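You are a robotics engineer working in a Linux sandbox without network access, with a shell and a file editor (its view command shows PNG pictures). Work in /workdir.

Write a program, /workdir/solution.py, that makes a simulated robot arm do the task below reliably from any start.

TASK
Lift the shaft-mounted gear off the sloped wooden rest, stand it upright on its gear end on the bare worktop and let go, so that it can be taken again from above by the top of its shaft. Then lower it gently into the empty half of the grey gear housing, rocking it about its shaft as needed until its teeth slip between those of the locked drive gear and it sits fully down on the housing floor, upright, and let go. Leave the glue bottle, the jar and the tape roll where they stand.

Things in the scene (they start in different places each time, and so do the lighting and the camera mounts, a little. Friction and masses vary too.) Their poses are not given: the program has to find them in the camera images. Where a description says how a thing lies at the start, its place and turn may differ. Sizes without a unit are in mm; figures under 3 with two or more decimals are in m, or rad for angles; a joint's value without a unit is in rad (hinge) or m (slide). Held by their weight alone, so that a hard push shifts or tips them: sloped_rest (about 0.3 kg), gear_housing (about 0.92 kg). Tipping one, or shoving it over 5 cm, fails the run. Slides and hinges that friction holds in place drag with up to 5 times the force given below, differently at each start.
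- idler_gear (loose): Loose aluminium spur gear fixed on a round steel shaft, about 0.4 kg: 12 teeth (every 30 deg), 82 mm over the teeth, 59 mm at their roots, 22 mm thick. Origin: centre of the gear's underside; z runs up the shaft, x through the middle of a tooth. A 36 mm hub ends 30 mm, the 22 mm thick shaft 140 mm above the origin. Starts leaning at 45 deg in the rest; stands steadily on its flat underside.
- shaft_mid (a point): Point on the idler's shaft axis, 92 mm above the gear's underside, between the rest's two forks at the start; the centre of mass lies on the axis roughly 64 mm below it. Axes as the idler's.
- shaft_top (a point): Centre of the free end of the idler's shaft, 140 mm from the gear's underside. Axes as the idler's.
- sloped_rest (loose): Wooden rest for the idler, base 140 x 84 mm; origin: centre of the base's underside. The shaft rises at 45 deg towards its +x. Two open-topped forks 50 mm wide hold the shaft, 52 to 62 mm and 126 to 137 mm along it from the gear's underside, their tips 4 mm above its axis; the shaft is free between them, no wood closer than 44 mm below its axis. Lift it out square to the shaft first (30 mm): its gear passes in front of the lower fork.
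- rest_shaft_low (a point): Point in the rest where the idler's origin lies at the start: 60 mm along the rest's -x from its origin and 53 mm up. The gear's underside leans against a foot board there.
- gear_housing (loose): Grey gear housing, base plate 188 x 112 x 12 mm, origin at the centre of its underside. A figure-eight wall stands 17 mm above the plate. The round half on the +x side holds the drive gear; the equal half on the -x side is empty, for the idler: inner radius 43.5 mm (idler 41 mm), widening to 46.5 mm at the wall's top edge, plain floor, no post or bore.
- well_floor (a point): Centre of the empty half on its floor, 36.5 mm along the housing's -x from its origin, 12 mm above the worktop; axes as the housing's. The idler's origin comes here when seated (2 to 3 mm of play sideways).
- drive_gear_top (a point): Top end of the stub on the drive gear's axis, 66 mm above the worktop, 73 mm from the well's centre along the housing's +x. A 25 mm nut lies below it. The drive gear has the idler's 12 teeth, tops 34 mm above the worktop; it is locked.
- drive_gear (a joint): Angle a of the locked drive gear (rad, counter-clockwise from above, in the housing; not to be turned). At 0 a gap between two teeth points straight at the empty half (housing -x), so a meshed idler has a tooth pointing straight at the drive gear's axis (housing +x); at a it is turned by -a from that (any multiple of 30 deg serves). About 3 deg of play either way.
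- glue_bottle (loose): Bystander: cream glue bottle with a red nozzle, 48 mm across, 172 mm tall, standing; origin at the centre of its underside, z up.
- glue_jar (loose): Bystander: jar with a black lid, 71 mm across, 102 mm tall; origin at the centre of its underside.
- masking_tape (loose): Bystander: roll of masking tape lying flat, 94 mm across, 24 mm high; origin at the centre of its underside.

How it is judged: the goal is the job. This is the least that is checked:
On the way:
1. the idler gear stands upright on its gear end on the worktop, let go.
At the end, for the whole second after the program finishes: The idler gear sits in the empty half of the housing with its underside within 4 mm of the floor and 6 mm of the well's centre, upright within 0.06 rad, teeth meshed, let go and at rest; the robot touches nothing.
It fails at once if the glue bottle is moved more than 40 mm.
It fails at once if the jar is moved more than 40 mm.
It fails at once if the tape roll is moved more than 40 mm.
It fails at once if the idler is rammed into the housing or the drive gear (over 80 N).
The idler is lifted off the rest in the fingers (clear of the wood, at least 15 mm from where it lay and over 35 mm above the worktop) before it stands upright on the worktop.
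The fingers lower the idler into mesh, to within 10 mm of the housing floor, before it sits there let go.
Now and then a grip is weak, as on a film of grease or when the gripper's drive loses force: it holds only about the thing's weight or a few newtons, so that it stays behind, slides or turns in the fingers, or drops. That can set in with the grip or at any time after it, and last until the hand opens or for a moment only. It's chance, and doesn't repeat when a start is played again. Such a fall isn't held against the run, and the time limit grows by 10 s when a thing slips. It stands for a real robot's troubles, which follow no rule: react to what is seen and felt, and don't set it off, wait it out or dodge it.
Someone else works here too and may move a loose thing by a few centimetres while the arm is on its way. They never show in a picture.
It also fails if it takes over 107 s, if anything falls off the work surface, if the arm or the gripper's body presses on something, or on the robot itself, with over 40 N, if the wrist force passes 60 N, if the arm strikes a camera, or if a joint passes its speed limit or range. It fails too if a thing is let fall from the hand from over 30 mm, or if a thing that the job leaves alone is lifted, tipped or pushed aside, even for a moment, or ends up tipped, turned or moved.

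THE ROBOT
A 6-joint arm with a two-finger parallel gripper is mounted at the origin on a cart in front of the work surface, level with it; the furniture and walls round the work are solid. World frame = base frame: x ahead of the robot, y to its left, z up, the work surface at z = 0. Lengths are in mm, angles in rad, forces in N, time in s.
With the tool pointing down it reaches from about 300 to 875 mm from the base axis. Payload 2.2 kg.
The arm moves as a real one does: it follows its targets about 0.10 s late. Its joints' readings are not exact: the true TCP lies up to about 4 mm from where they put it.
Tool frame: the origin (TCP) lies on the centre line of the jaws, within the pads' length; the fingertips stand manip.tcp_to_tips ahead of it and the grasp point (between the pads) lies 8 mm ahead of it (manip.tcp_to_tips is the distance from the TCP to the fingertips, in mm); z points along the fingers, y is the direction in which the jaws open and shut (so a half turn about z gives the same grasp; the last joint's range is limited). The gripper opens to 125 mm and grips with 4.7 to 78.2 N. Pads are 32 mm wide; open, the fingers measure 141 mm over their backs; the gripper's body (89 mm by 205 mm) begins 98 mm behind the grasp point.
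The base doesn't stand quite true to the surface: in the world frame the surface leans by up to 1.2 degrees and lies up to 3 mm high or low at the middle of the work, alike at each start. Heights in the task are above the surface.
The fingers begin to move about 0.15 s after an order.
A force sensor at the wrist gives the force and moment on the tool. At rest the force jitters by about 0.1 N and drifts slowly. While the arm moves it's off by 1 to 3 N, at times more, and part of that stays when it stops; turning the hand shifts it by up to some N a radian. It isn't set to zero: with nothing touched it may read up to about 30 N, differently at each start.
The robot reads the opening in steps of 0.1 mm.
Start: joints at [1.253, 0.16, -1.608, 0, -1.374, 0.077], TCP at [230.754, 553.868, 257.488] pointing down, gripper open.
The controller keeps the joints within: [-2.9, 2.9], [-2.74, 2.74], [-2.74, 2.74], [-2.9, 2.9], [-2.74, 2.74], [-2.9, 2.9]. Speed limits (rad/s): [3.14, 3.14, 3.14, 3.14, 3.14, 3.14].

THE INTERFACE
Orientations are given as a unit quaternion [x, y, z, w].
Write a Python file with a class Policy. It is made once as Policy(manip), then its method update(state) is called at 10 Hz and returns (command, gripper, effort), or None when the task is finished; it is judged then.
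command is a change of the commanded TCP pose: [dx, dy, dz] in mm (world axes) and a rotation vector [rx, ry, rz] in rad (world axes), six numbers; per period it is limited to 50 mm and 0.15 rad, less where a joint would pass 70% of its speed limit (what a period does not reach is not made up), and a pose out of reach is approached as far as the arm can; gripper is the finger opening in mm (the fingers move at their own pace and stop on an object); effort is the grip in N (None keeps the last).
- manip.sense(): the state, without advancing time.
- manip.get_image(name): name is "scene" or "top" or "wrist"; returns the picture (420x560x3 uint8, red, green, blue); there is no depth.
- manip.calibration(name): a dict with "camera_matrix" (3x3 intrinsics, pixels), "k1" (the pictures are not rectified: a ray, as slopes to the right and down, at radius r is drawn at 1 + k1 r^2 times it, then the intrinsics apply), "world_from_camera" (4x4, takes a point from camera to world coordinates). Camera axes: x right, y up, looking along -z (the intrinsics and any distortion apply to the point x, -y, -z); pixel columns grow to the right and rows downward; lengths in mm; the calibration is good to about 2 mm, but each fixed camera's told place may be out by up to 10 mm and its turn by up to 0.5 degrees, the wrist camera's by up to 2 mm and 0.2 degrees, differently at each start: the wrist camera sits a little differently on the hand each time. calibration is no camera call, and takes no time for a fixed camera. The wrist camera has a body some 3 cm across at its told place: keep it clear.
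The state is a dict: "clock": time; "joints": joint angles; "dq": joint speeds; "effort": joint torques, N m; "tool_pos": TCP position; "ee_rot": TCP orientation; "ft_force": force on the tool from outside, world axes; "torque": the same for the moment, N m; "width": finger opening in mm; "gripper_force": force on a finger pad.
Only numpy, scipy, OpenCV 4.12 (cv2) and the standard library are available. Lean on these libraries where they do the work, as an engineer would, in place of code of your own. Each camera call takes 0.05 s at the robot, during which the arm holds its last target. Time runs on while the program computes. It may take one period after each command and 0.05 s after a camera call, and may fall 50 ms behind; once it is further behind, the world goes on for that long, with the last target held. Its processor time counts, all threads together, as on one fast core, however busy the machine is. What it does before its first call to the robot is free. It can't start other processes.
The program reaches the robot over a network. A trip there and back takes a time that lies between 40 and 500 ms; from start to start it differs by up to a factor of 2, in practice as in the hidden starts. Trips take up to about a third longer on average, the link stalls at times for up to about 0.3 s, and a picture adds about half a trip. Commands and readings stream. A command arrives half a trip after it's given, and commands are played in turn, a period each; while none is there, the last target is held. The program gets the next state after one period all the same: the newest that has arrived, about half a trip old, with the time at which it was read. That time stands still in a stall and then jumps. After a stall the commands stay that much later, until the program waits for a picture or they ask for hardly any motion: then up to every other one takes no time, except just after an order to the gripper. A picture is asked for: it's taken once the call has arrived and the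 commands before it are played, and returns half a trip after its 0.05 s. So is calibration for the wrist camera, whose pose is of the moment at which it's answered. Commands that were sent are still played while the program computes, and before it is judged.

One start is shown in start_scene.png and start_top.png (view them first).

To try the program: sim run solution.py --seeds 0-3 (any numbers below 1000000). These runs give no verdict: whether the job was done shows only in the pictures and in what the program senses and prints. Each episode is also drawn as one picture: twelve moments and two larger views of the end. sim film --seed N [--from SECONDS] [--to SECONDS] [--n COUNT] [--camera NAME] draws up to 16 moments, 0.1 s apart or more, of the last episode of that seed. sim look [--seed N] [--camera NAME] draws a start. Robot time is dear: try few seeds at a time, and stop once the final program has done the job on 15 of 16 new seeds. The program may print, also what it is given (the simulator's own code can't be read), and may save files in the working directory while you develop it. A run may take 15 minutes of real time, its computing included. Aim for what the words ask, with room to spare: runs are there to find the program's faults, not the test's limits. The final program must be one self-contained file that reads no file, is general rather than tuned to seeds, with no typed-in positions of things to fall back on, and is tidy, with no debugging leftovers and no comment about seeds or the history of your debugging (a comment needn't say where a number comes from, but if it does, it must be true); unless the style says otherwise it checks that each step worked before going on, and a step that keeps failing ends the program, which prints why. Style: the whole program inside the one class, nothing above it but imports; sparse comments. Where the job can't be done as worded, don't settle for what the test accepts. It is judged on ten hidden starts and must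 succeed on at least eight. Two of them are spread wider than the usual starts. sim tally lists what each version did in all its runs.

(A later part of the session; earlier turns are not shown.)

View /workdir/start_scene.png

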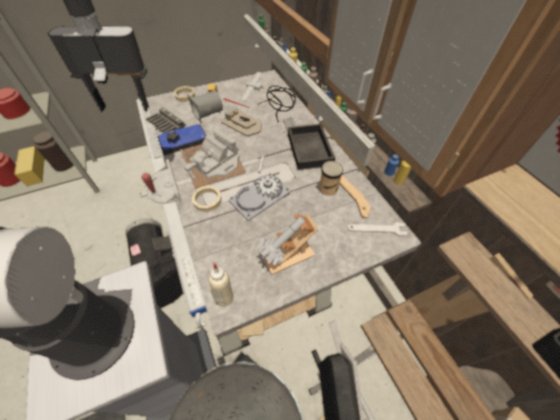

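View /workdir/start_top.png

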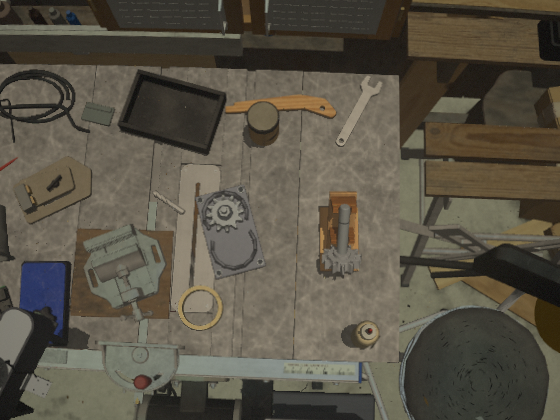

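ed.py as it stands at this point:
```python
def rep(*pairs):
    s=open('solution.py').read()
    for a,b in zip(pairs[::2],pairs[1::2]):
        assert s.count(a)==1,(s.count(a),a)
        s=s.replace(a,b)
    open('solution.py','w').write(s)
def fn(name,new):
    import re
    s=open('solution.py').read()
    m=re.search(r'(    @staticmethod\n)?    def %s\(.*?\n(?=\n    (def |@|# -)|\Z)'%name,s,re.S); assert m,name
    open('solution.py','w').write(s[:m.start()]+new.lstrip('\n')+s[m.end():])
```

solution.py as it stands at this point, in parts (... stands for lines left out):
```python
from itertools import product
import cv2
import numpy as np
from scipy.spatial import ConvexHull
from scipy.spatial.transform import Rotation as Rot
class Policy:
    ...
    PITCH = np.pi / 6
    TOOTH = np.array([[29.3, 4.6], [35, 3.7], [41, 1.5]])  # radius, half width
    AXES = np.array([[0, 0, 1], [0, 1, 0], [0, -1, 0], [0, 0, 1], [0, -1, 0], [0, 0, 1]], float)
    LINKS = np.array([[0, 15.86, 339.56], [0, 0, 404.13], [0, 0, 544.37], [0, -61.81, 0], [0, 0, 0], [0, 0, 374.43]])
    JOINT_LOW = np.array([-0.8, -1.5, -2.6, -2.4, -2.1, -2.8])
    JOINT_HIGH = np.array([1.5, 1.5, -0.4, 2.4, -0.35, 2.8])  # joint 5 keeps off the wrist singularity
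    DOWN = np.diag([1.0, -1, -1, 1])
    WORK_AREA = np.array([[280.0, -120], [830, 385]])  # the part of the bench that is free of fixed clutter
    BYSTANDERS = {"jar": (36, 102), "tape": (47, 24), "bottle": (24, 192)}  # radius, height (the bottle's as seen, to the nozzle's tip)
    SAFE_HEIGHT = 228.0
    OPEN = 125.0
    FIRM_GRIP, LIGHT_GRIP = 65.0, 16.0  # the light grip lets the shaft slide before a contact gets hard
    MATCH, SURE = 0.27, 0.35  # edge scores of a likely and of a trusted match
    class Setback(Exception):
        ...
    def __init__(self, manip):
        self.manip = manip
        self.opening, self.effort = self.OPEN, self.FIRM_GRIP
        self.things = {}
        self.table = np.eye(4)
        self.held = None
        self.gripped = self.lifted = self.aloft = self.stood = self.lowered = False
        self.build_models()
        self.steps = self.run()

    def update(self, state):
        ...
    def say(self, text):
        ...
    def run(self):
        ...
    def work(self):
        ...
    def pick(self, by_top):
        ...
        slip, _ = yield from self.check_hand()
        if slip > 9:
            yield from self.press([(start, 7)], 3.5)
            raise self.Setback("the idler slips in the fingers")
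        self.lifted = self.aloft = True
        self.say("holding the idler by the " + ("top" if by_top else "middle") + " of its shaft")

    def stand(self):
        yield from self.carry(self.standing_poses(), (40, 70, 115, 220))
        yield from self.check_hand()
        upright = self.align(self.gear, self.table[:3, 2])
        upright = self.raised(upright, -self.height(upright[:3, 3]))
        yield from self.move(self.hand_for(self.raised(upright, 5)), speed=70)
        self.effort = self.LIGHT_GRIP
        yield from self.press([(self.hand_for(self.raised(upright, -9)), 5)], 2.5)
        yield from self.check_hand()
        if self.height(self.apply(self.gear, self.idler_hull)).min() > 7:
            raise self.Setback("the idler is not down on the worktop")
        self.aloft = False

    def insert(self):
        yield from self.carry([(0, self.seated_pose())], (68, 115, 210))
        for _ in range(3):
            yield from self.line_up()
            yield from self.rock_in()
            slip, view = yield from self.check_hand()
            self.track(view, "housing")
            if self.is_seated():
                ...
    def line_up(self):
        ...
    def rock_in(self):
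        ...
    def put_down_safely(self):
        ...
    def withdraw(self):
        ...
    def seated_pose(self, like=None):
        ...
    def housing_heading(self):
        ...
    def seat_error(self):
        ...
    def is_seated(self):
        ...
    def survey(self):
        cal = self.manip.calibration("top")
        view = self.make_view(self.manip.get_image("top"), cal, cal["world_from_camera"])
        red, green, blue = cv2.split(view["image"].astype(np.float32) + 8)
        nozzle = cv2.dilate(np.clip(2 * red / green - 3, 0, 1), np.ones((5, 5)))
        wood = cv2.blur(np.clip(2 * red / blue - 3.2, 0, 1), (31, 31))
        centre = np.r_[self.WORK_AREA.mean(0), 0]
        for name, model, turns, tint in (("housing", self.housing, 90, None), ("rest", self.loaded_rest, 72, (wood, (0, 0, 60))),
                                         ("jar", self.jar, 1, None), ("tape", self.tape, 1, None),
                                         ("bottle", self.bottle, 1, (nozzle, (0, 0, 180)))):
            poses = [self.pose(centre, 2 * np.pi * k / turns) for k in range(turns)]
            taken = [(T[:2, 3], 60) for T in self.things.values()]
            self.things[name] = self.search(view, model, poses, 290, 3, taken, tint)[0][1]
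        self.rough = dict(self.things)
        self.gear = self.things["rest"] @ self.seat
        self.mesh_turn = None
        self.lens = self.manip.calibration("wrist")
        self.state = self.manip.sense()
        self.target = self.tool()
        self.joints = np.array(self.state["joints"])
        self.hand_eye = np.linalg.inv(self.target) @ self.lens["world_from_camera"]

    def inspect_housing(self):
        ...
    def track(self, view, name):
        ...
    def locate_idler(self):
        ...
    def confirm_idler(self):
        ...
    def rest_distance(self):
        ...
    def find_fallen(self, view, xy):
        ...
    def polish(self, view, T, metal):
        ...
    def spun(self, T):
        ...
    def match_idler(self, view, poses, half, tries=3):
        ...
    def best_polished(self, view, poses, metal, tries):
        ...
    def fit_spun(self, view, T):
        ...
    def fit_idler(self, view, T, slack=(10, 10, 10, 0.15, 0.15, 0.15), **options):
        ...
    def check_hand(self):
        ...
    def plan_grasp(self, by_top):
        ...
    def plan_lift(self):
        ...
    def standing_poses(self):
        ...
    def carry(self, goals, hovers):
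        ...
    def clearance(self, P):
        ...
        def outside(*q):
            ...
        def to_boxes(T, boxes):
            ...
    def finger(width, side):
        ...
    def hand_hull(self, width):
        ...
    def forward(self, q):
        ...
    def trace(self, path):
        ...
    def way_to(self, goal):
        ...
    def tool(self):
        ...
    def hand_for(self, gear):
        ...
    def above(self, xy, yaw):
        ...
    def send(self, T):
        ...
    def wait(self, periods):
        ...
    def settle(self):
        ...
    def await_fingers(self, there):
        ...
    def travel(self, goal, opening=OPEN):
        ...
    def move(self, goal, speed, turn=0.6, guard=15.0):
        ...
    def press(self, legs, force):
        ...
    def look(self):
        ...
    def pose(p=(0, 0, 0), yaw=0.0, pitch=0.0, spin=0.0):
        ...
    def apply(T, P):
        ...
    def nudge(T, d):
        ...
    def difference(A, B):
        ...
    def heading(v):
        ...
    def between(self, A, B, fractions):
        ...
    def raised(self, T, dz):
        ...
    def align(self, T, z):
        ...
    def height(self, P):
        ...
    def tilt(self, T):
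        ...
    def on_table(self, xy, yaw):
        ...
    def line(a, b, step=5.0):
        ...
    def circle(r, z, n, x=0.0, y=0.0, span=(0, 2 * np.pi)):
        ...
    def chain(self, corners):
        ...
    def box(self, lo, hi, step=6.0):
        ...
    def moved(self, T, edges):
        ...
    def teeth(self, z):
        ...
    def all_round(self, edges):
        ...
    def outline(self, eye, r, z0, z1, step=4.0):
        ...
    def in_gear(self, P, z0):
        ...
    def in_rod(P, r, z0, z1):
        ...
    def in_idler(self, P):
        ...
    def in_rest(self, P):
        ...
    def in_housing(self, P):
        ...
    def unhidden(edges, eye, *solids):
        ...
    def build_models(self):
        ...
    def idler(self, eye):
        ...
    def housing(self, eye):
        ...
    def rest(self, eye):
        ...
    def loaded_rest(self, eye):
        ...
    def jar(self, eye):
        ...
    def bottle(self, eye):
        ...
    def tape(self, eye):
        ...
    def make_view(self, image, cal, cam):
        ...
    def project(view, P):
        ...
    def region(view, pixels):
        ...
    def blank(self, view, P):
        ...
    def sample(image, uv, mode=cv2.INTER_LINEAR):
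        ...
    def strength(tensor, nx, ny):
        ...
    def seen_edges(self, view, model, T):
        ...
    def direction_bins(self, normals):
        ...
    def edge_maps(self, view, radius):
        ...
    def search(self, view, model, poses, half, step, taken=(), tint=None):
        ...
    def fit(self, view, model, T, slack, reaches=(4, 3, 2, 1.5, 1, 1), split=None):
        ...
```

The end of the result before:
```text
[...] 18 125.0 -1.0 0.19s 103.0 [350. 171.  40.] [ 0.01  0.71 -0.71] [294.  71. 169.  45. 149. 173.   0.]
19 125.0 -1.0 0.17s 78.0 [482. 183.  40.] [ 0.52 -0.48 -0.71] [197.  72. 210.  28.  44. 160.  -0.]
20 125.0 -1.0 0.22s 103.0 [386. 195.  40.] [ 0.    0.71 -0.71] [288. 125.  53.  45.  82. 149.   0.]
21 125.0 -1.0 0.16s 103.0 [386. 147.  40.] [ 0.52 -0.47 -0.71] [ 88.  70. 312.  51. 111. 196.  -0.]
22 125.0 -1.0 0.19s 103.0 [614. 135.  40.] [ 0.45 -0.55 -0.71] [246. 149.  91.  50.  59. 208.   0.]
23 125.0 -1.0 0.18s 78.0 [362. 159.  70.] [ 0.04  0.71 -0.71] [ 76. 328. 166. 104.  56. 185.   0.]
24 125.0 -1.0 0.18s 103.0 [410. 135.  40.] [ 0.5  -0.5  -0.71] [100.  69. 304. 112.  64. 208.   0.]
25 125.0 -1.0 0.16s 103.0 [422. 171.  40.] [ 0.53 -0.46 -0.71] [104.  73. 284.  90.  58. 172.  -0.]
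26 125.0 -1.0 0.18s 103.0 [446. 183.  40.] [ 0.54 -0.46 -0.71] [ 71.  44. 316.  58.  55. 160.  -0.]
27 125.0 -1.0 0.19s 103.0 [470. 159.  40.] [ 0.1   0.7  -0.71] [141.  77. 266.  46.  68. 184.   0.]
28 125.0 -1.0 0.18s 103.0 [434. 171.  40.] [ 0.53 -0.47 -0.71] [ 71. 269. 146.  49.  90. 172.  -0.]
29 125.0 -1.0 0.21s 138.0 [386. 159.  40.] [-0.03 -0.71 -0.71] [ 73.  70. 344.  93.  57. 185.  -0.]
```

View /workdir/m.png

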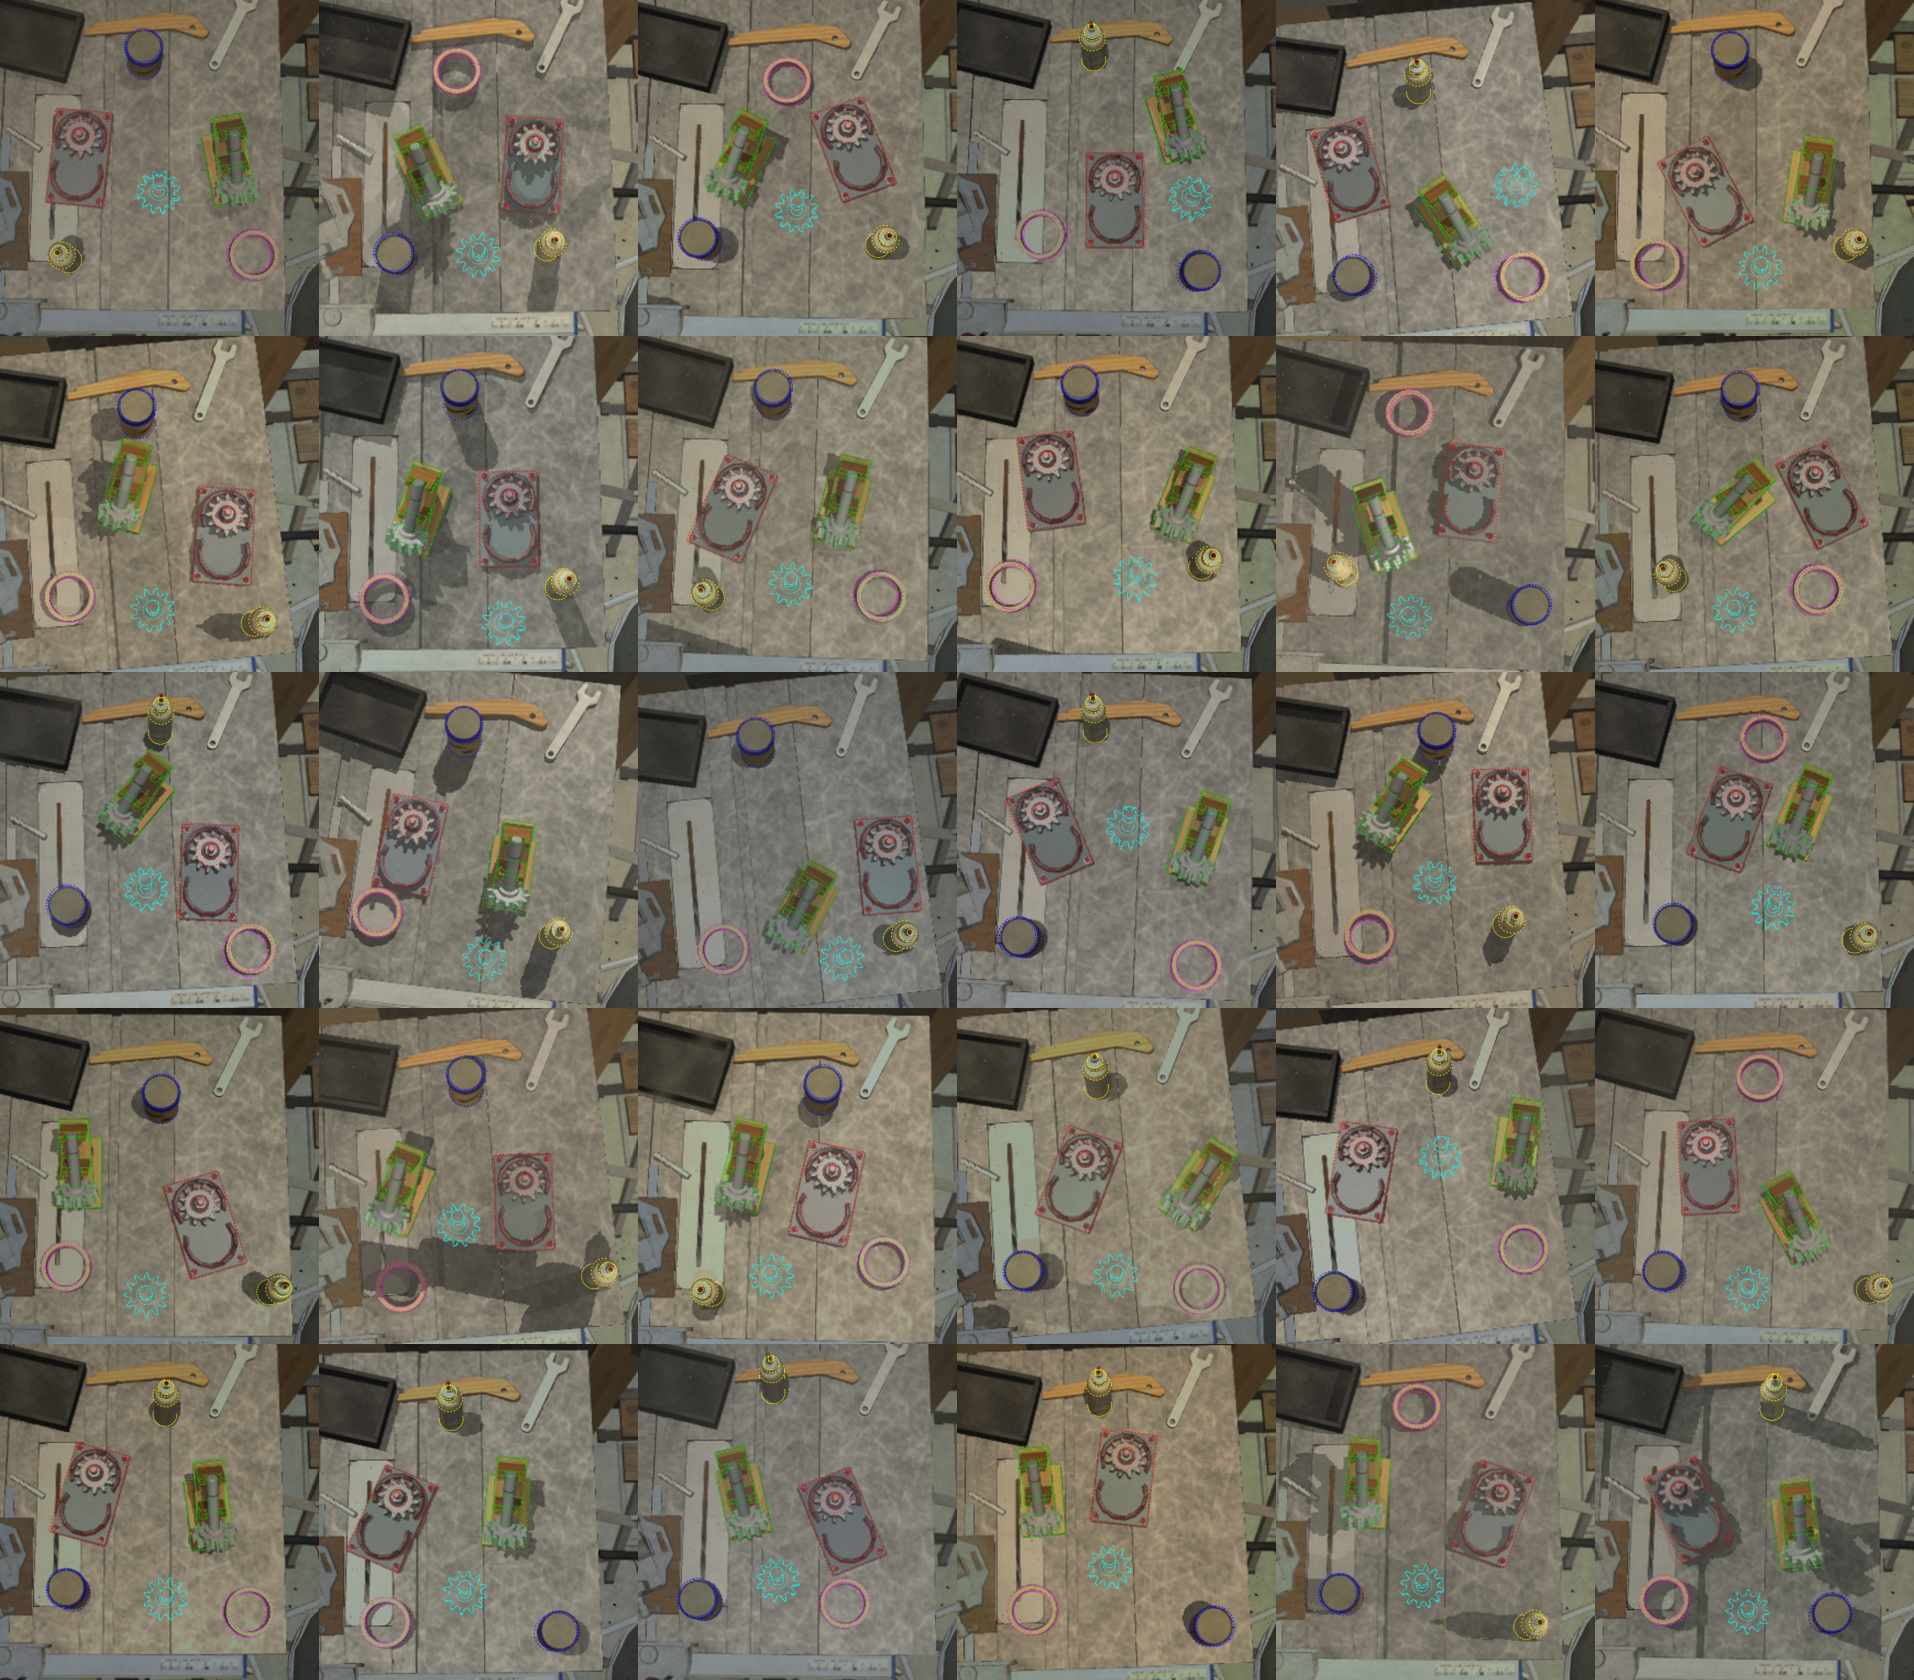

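```bash
cd /workdir; python3 - <<'E'
from ed import *
fn('stand','''
    def stand(self):
        yield from self.carry(self.standing_poses(), (40, 70, 115, 220))
        yield from self.check_hand()
        upright = self.align(self.gear, self.table[:3, 2])
        hover = self.height(upright[:3, 3])
        yield from self.move(self.hand_for(upright), speed=50)
        self.effort = self.LIGHT_GRIP
        yield from self.press([(self.hand_for(self.raised(upright, z - hover)), speed) for z, speed in ((min(hover, 7), 18), (-9, 5))], 3)
        _, view = yield from self.check_hand()
        if self.height(self.apply(self.gear, self.idler_hull)).min() > 7:
            for name in self.things:
                self.track(view, name)
            raise self.Setback("the idler is not down on the worktop")
        self.aloft = False
''')
rep('''        self.table = np.eye(4)
        self.held = None
''','''        self.table = np.eye(4)
        self.held = None  # the idler's pose in the hand
        self.mesh_turn = None  # the idler's turn in the housing when meshed
''','        self.mesh_turn = None\n        self.lens','        self.lens')
E
sed -n 1,440p solution.py; awk 'length>140' solution.py | wc -l; python3 -m pyflakes solution.py
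```

```text
from itertools import product

import cv2
import numpy as np
from scipy.spatial import ConvexHull
from scipy.spatial.transform import Rotation as Rot


class Policy:
    """Stand the idler up, take it again by the top of its shaft and mesh it. Poses are 4x4, in mm."""

    PITCH = np.pi / 6
    TOOTH = np.array([[29.3, 4.6], [35, 3.7], [41, 1.5]])  # radius, half width
    AXES = np.array([[0, 0, 1], [0, 1, 0], [0, -1, 0], [0, 0, 1], [0, -1, 0], [0, 0, 1]], float)
    LINKS = np.array([[0, 15.86, 339.56], [0, 0, 404.13], [0, 0, 544.37], [0, -61.81, 0], [0, 0, 0], [0, 0, 374.43]])
    JOINT_LOW = np.array([-0.8, -1.5, -2.6, -2.4, -2.1, -2.8])
    JOINT_HIGH = np.array([1.5, 1.5, -0.4, 2.4, -0.35, 2.8])  # joint 5 keeps off the wrist singularity
    DOWN = np.diag([1.0, -1, -1, 1])
    WORK_AREA = np.array([[280.0, -120], [830, 385]])  # the part of the bench that is free of fixed clutter
    BYSTANDERS = {"jar": (36, 102), "tape": (47, 24), "bottle": (24, 192)}  # radius, height (the bottle's as seen, to the nozzle's tip)
    SAFE_HEIGHT = 228.0
    OPEN = 125.0
    FIRM_GRIP, LIGHT_GRIP = 65.0, 16.0  # the light grip lets the shaft slide before a contact gets hard
    MATCH, SURE = 0.27, 0.35  # edge scores of a likely and of a trusted match

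    class Setback(Exception):
        pass

    def __init__(self, manip):
        self.manip = manip
        self.opening, self.effort = self.OPEN, self.FIRM_GRIP
        self.things = {}
        self.table = np.eye(4)
        self.held = None  # the idler's pose in the hand
        self.mesh_turn = None  # the idler's turn in the housing when meshed
        self.gripped = self.lifted = self.aloft = self.stood = self.lowered = False
        self.build_models()
        self.steps = self.run()

    def update(self, state):
        self.state = state
        return next(self.steps, None)

    def say(self, text):
        print(f"{self.state['clock']:5.1f} s  {text}")

    # ---------- the job ----------

    def run(self):
        self.survey()
        for _ in range(7):
            try:
                if self.mesh_turn is None:
                    yield from self.inspect_housing()
                yield from self.work()
                return
            except self.Setback as why:
                self.say(f"setback: {why}")
            yield from self.put_down_safely()
            yield from self.withdraw()
        self.say("giving up: too many setbacks")

    def work(self):
        for _ in range(4):
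            yield from self.locate_idler()
            if self.lowered and self.is_seated():
                self.say("done: the idler is seated, meshed and let go")
                return
            self.lowered = False
            on_worktop = self.height(self.gear[:3, 3]) < 12 and self.clearance(self.gear[:3, 3])[:5].min() > 25
            if self.lifted and not self.stood and on_worktop and self.tilt(self.gear) < 0.1:
                self.stood = True
                self.say("the idler stands on the worktop")
            by_top = self.tilt(self.gear) < 0.45
            yield from self.pick(by_top)
            yield from self.insert() if by_top and self.stood else self.stand()
            yield from self.withdraw()
        raise self.Setback("the idler does not stay as it is put down")

    def pick(self, by_top):
        grasp, opening = self.plan_grasp(by_top)
        yield from self.travel(self.raised(grasp, max(0, self.SAFE_HEIGHT - grasp[2, 3])), opening)
        yield from self.move(grasp, speed=130)
        view = yield from self.look()
        score, seen = self.match_idler(view, self.spun(self.gear), 40)
        shift = self.apply(seen, (0, 0, 90)) - self.apply(self.gear, (0, 0, 90))
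        if score < self.MATCH or np.linalg.norm(shift) > 8:
            raise self.Setback("the idler is no longer where it was seen")
        self.gear = seen
        if np.linalg.norm(shift) > 1:
            yield from self.move(self.nudge(self.target, np.r_[shift, 0, 0, 0]), speed=40)
        start = self.target
        self.opening, self.effort = 0.0, self.FIRM_GRIP
        yield from self.await_fingers(lambda w: w < 24)
        yield from self.wait(2)
        if not 19 < self.state["width"] < 25:
            raise self.Setback("the fingers did not close on the shaft")
        self.gripped = True
        self.held = np.linalg.inv(start) @ seen
        yield from self.move(self.nudge(start, np.r_[self.plan_lift(), 0, 0, 0]), speed=60)
        slip, _ = yield from self.check_hand()
        if slip > 9:
            yield from self.press([(start, 7)], 3.5)
            raise self.Setback("the idler slips in the fingers")
        self.lifted = self.aloft = True
        self.say("holding the idler by the " + ("top" if by_top else "middle") + " of its shaft")

    def stand(self):
        yield from self.carry(self.standing_poses(), (40, 70, 115, 220))
        yield from self.check_hand()
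        upright = self.align(self.gear, self.table[:3, 2])
        hover = self.height(upright[:3, 3])
        yield from self.move(self.hand_for(upright), speed=50)
        self.effort = self.LIGHT_GRIP
        yield from self.press([(self.hand_for(self.raised(upright, z - hover)), speed) for z, speed in ((min(hover, 7), 18), (-9, 5))], 3)
        _, view = yield from self.check_hand()
        if self.height(self.apply(self.gear, self.idler_hull)).min() > 7:
            for name in self.things:
                self.track(view, name)
            raise self.Setback("the idler is not down on the worktop")
        self.aloft = False

    def insert(self):
        yield from self.carry([(0, self.seated_pose())], (68, 115, 210))
        for _ in range(3):
            yield from self.line_up()
            yield from self.rock_in()
            slip, view = yield from self.check_hand()
            self.track(view, "housing")
            if self.is_seated():
                self.lowered, self.aloft = True, False
                self.say("the idler is down in mesh")
                return
            if slip > 6:
                self.aloft = False
                raise self.Setback("the idler slips in the fingers")
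            self.effort = self.FIRM_GRIP
            yield from self.move(self.raised(self.target, np.clip(32 - self.seat_error()[1], 5, 32)), speed=50)
        raise self.Setback("the teeth do not go into mesh")

    def line_up(self):
        """Bring the idler to just above the drive gear, judged with both in the same picture."""
        for _ in range(4):
            _, view = yield from self.check_hand()
            if not self.track(view, "housing"):
                raise self.Setback("the housing is out of sight")
            seat = self.seated_pose(self.gear)
            off, above, tilt, twist = self.seat_error()
            if off > 8 or above < 22:
                yield from self.move(self.raised(self.target, max(0, 28 - above)), speed=70)
                yield from self.move(self.hand_for(self.raised(seat, max(above, 28))), speed=80)
            yield from self.move(self.hand_for(self.raised(seat, 28)), speed=70)
            if off < 3 and above < 34 and tilt < 0.04 and abs(twist) < 0.06:
                return
        raise self.Setback("the idler does not line up with the well")

    def rock_in(self):
        self.effort = self.LIGHT_GRIP
        seat, above = self.seated_pose(self.gear), 28
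        for angle in np.radians([0, 4, -4, 8, -8, 13, -13]):
            turned = seat @ self.pose(yaw=angle)
            if angle:
                self.say("tooth on tooth: rocking")
                yield from self.move(self.raised(self.target, 2), speed=30)
                yield from self.move(self.hand_for(self.raised(turned, above + 2)), speed=30)
            legs = [(self.hand_for(self.raised(turned, z)), speed) for z, speed in ((18, 6), (6, 12), (-4, 4))]
            touched = yield from self.press(legs, 3.5)
            above = (self.target @ self.held)[2, 3] - seat[2, 3]
            if not touched or above < 19:
                return

    def put_down_safely(self):
        if not self.aloft or self.state["width"] < 18:
            return
        self.effort = self.FIRM_GRIP
        try:
            try:
                yield from self.move(self.raised(self.target, 30), speed=60, guard=np.inf)
                yield from self.stand()
            except self.Setback as why:
                self.say(f"setback: {why}; lowering the idler on the spot")
                drop = self.height(self.apply(self.target @ self.held, self.idler_hull)).min()
                yield from self.press([(self.raised(self.target, -drop - 5), 7)], 3.5)
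        except self.Setback as why:
            self.say(f"setback: {why}")

    def withdraw(self):
        if self.held is not None:
            self.gear, self.held, self.aloft = self.tool() @ self.held, None, False
        if self.opening == 0:
            self.opening = 52.0
            yield from self.await_fingers(lambda w: w > 45)
        if self.target[2, 3] < self.SAFE_HEIGHT:
            yield from self.move(self.raised(self.target, self.SAFE_HEIGHT - self.target[2, 3]), speed=180, guard=np.inf)

    def seated_pose(self, like=None):
        """The meshed pose; of its twelve turns, the one nearest to `like`, or else with the camera over the drive gear."""
        housing = self.things["housing"]
        seats = [housing @ self.pose((-36.5, 0, 12), self.mesh_turn + k * self.PITCH) for k in range(12)]
        if like is not None:
            return max(seats, key=lambda T: T[:3, 0] @ like[:3, 0])
        return max(seats, key=lambda T: self.hand_for(T)[:3, 0] @ self.pose(yaw=self.housing_heading())[:3, 0])

    def housing_heading(self):
        return np.clip(self.heading(self.things["housing"][:, 0]), -1.9, 1.9)

    def seat_error(self):
        E = np.linalg.inv(self.seated_pose(self.gear)) @ self.gear
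        return np.hypot(E[0, 3], E[1, 3]), E[2, 3], np.arccos(min(E[2, 2], 1)), self.heading(E[:, 0])

    def is_seated(self):
        off, above, tilt, twist = self.seat_error()
        self.say(f"idler to seat: {off:.1f} mm aside, {above:.1f} mm up, tilt {tilt:.3f}, twist {twist:.3f}")
        return off < 5 and above < 5 and tilt < 0.06 and abs(twist) < 0.17

    # ---------- finding things ----------

    def survey(self):
        cal = self.manip.calibration("top")
        view = self.make_view(self.manip.get_image("top"), cal, cal["world_from_camera"])
        red, green, blue = cv2.split(view["image"].astype(np.float32) + 8)
        nozzle = cv2.dilate(np.clip(2 * red / green - 3, 0, 1), np.ones((5, 5)))
        wood = cv2.blur(np.clip(2 * red / blue - 3.2, 0, 1), (31, 31))
        centre = np.r_[self.WORK_AREA.mean(0), 0]
        for name, model, turns, tint in (("housing", self.housing, 90, None), ("rest", self.loaded_rest, 72, (wood, (0, 0, 60))),
                                         ("jar", self.jar, 1, None), ("tape", self.tape, 1, None),
                                         ("bottle", self.bottle, 1, (nozzle, (0, 0, 180)))):
            poses = [self.pose(centre, 2 * np.pi * k / turns) for k in range(turns)]
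            taken = [(T[:2, 3], 60) for T in self.things.values()]
            self.things[name] = self.search(view, model, poses, 290, 3, taken, tint)[0][1]
        self.rough = dict(self.things)
        self.gear = self.things["rest"] @ self.seat
        self.lens = self.manip.calibration("wrist")
        self.state = self.manip.sense()
        self.target = self.tool()
        self.joints = np.array(self.state["joints"])
        self.hand_eye = np.linalg.inv(self.target) @ self.lens["world_from_camera"]

    def inspect_housing(self):
        housing = self.things["housing"]
        yield from self.travel(self.above(self.apply(housing, (-20, 0, 0)), self.housing_heading()))
        view = yield from self.look()
        poses = [housing @ self.pose(yaw=a) for a in np.radians(np.r_[-20:21:2.5, 160:201:2.5])]
        fits = [self.fit(view, self.housing, T, [20, 20, 15, 0.02, 0.02, 0.2]) for _, T in self.search(view, self.housing, poses, 80, 2)[:2]]
        score, housing = max(fits, key=lambda f: f[0])
        if score < self.MATCH:
            raise self.Setback("the housing is not found")
        drives = [housing @ self.pose((36.5, 0, 34), k * self.PITCH / 4) for k in range(4)]
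        _, drive = max((self.fit(view, lambda eye: self.drive_edges, T, [1, 1, 1, 0.002, 0.002, 0.5]) for T in drives), key=lambda f: f[0])
        tooth = self.heading(housing[:3, :3].T @ drive[:3, 0])
        self.mesh_turn = self.PITCH / 2 - tooth
        self.housing_edges = np.vstack([self.housing_edges, self.moved(self.pose((36.5, 0, 34), tooth), self.drive_edges)])
        self.things["housing"] = self.table = self.fit(view, self.housing, housing, [5, 5, 5, 0.01, 0.01, 0.1], (2, 1.5, 1, 1))[1]
        for name in ("rest", *self.BYSTANDERS):
            self.track(view, name)

    def track(self, view, name):
        """Update a thing's pose from a wrist picture, if it shows there."""
        T = self.things[name]
        model = self.loaded_rest if name == "rest" and not self.gripped else getattr(self, name)
        round_thing = name in self.BYSTANDERS
        uv = self.seen_edges(view, model, T)[1]
        if np.mean(self.sample(view["open"], uv[None], cv2.INTER_NEAREST)) < (0.7 if round_thing else 0.35):
            return False
        poses = [self.on_table(T[:2, 3], self.heading(T[:, 0]) + a) for a in np.radians([0] if round_thing else np.r_[-21:22:3])]
        starts = [self.search(view, model, poses, 60, 2)[0][1], poses[len(poses) // 2]]
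        score, T = max((self.fit(view, model, S, [20, 20, 3, 0.005, 0.005, 0.2]) for S in starts), key=lambda f: f[0])
        found = score > (self.SURE if round_thing else self.MATCH)
        if found:
            self.things[name] = T
        return found

    def locate_idler(self):
        spots = self.WORK_AREA.mean(0) + 110 * np.array([(-1, -1), (-1, 1), (1, 1), (1, -1)])
        last = self.gear[:2, 3]
        found, view = yield from self.confirm_idler()
        for k, spot in enumerate([last] + sorted(spots, key=lambda xy: np.linalg.norm(xy - last))):
            if found:
                return
            if k:
                yield from self.travel(self.raised(self.above(spot, 0), 90))
                view = yield from self.look()
            score, gear = self.find_fallen(view, spot)
            if score > self.MATCH:
                self.gear = gear
                found, view = yield from self.confirm_idler()
        if not found:
            raise self.Setback("the idler is not found")

    def confirm_idler(self):
        leaning = self.tilt(self.gear) > 0.45
        yaw = self.heading(self.gear[:, 2]) if leaning else self.housing_heading()
        yield from self.travel(self.above(self.apply(self.gear, (0, 0, 88)), yaw if abs(yaw) < 2.2 else yaw + np.pi))
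        view = yield from self.look()
        for name in self.things:
            self.track(view, name)
        shift = min(((self.things[name] - self.rough[name])[:2, 3] for name in ("housing", "rest")), key=np.linalg.norm)
        for name in self.BYSTANDERS:
            if self.things[name] is self.rough[name]:  # seen only from the top camera, whose offset is now known
                self.things[name] = self.on_table(self.rough[name][:2, 3] + shift, 0)
        guesses = self.spun(self.gear)
        if leaning and self.rest_distance() < 90:
            guesses += self.spun(self.things["rest"] @ self.seat)
        score, gear = self.match_idler(view, guesses, 60)
        gaps = self.clearance(self.apply(gear, self.idler_hull)).min(0)
        found = score > self.SURE and gaps[-1] > -12 and gaps.min() < 12
        if found:
            self.gear = gear
        return found, view

    def rest_distance(self):
        return np.linalg.norm((self.things["rest"] @ self.seat - self.gear)[:3, 3])

    def find_fallen(self, view, xy):
        """Search for the idler in any attitude around xy."""
        base = self.on_table(xy, 0)
        poses = [self.raised(base, z) for z in (0, 15, 30, 45)]
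        for tilt, turns, lifts in ((0.26, 8, (0, 20, 40)), (0.52, 14, (0, 25)), (0.8, 20, (0, 25)), (1.08, 26, (0, 20)), (1.33, 30, (0, 20)), (1.6, 26, (0,))):
            for k in range(turns):
                T = self.pose(yaw=2 * np.pi * k / turns, pitch=tilt, spin=self.PITCH / 2)
                T[:3, 3] = np.r_[-30 * T[:2, 2], 40 * np.sin(tilt)]
                poses += [self.raised(base @ T, z) for z in lifts]
        housing = self.things["housing"]
        on_housing, on_drive = (self.region(view, self.project(view, self.apply(housing, edges[:, :3])))
                                for edges in (self.housing_edges, self.circle(40, 34, 16, 36.5)))
        view = dict(view, open=view["open"] & self.region(view, view["worktop"]), maps={})
        metal = view["metal"].copy()
        if np.count_nonzero(on_housing) > 500:
            paint = np.percentile(view["warmth"][on_housing > 0], 25)
            bright = view["image"][..., 1] > 1.2 * np.median(view["image"][on_housing > 0, 1])
            unpainted = np.maximum(np.clip((view["warmth"] - paint - 0.015) / 0.02, 0, 1), bright)
            metal *= np.where(on_housing, unpainted * (1 - 0.6 * on_drive), 1)
        tint = 2 * metal, self.idler_core
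        starts = []
        for _, T in self.search(view, self.idler, poses, 165, 5, [(self.apply(housing, (36.5, 0, 0)), 20)], tint):
            ends = self.apply(T, [(0, 0, 0), (0, 0, 140)])
            if len(starts) < 10 and all(np.abs(ends - other).max() > 22 for other, _ in starts):
                starts.append((ends, T))
        return self.best_polished(view, [T for _, T in starts], tint[0], 4)

    def polish(self, view, T, metal):
        """Improve a rough idler pose by the cross-entropy method."""
        rng = np.random.default_rng(0)
        spread = np.array([4, 4, 10, 0.12, 0.12, 0.2])
        for radius in (4, 4, 2, 2, 2, 1, 1):
            edges, _, normal = self.seen_edges(view, self.idler, T)
            parts = np.flatnonzero(edges[:, 2] < 31), np.flatnonzero(edges[:, 2] >= 31)
            thin = np.concatenate([part[np.linspace(0, len(part) - 1, n).astype(int)] for part, n in zip(parts, (75, 45))])
            P = np.vstack([edges[thin, :3], self.idler_core])
            d = rng.normal(size=(250, 6)) * spread
            tilts = Rot.from_rotvec(d[:, 3:] * [1, 1, 0]).as_matrix()
            turns = tilts @ Rot.from_rotvec(d[:, 3:] * [0, 0, 1]).as_matrix()
            toothed = np.hypot(P[:, :1], P[:, 1:2]) > 25
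            Q = np.where(toothed, P @ turns.transpose(0, 2, 1), P @ tilts.transpose(0, 2, 1))
            uv = self.project(view, self.apply(T, Q) + d[:, None, :3] @ view["cam"][:3, :3].T)
            u, v = np.clip(uv + 0.5, 0, np.subtract(metal.shape[::-1], 1)).astype(int).transpose(2, 0, 1)
            score = self.edge_maps(view, radius)[self.direction_bins(normal[thin]), v[:, :120], u[:, :120]].mean(1)
            score += 0.08 * metal[v[:, 120:], u[:, 120:]].mean(1)
            elite = d[np.argsort(score)[-12:]]
            step, spread = elite.mean(0), (spread + elite.std(0)) / 2
            T = self.nudge(T, np.r_[view["cam"][:3, :3] @ step[:3], T[:3, :3] @ step[3:]])
        return score.max(), T

    def spun(self, T):
        return [T @ self.pose(yaw=k * self.PITCH / 4) for k in (0, 1, -1, 2)]

    def match_idler(self, view, poses, half, tries=3):
        drive = self.apply(self.things["housing"], (36.5, 0, 0))[:2]
        taken = [(drive, 20)] if self.held is None else []
        found = self.search(view, self.idler, poses, half, 2, taken, (view["metal"], self.idler_core))
        _, T = max((self.fit_idler(view, T) for _, T in found[:tries]), key=lambda f: f[0])
        best = self.fit_spun(view, T)
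        if best[0] < self.SURE + 0.03:
            leans = [self.nudge(best[1], [0, 0, 0, a, b, 0]) for a, b in ((0, 0), (0.2, 0), (-0.2, 0), (0, 0.2), (0, -0.2))]
            best = max(best, self.best_polished(view, leans, view["metal"], 2), key=lambda f: f[0])
        return best

    def best_polished(self, view, poses, metal, tries):
        polished = sorted((self.polish(view, T, metal) for T in poses), key=lambda f: -f[0])
        return max((self.fit_spun(view, self.polish(view, T, metal)[1]) for _, T in polished[:tries]), key=lambda f: f[0])

    def fit_spun(self, view, T):
        return max((self.fit_idler(view, S, reaches=(3, 2, 1.5, 1)) for S in self.spun(T)), key=lambda f: f[0])

    def fit_idler(self, view, T, slack=(10, 10, 10, 0.15, 0.15, 0.15), **options):
        score, T = self.fit(view, self.idler, T, slack, split=31, **options)
        metal = self.sample(view["metal"], self.project(view, self.apply(T, self.idler_core))[None]).mean()
        return score * min(1, 0.8 + 0.3 * metal), T

    def check_hand(self):
        """Measure how the idler lies in the fingers. Returns how far it has slipped, and the picture with it masked out."""
        view = yield from self.look()
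        tool, before = view["tool"], self.held
        score, gear = self.fit_idler(view, tool @ before, [5, 5, 5, 0.05, 0.05, 0.1])
        if score < self.SURE + 0.03:
            pivot = self.pose((0, 0, 8))
            poses = [tool @ pivot @ self.pose(pitch=swing) @ np.linalg.inv(pivot) @ before @ self.pose((0, 0, -slide))
                     for swing in np.r_[-0.8:0.81:0.1] for slide in (-12, 0, 12, 24, 38)]
            score, gear = max((score, gear), self.match_idler(view, poses, 8, 5), key=lambda f: f[0])
        slip = np.inf
        if score > self.MATCH and np.hypot(*(np.linalg.inv(gear) @ tool)[:2, 3]) < 30:
            self.held = np.linalg.inv(tool) @ gear
            slip = np.linalg.norm(self.held[:3, 3] - before[:3, 3])
        self.gear = tool @ self.held
        for part in (self.idler_hull[:24], self.idler_hull[24:]):
            self.blank(view, self.apply(self.gear, part))
        return slip, view

    # ---------- planning ----------

    def plan_grasp(self, by_top):
        axis = self.gear[:3, 2]
        options = []
        if by_top:
            housing = self.things["housing"]
            twist = self.heading(self.gear[:, 0]) - self.heading(housing[:, 0]) - self.mesh_turn
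            yaw = self.housing_heading() + (twist + self.PITCH / 2) % self.PITCH - self.PITCH / 2
            for k in (0, 1, -1, 2, -2, 3, -3):
                frame = self.align(self.pose(self.gear[:3, 3], yaw + k * self.PITCH), axis)
                options.append((15 * abs(k), frame @ self.pose((0, 0, 126)) @ self.DOWN))
        else:
            frame = self.pose(self.gear[:3, 3], self.heading(axis), np.arccos(axis[2]))
            for slant, s, flip, shy in product(np.radians([45, 60, 75]), (88, 76, 100, 64), (0, np.pi), (0, 6)):
                grasp = frame @ self.pose((0, 0, s), pitch=-slant) @ self.DOWN @ self.pose((0, 0, -8 - shy), flip)
                if grasp[2, 2] < -0.8:
                    options.append((60 * slant + abs(s - 88) + 10 * flip + 12 * shy, grasp))
        ranked = []
        for opening in (self.OPEN, 90.0, 60.0, 42.0):
            wide, shut = self.hand_hull(opening), self.hand_hull(24)
            for cost, grasp in options:
                sweep = np.vstack([self.apply(self.raised(grasp, z), wide) for z in (0, 25, 50, 90)] + [self.apply(grasp, shut)])
                gaps = self.clearance(sweep).min(0)
                if gaps.min() > 0:
                    lack = np.maximum([25, 25, 25, 4, 4, 0, 3] - gaps, 0).sum()
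                    ranked.append((cost + 0.1 * (self.OPEN - opening) + 8 * lack, grasp, opening))
        for _, grasp, opening in sorted(ranked, key=lambda r: r[0]):
            over = self.raised(grasp, max(0, self.SAFE_HEIGHT - grasp[2, 3]))
            path = self.way_to(over)
            if path and self.trace(path + [grasp]) is not None:
                return grasp, opening
6
```

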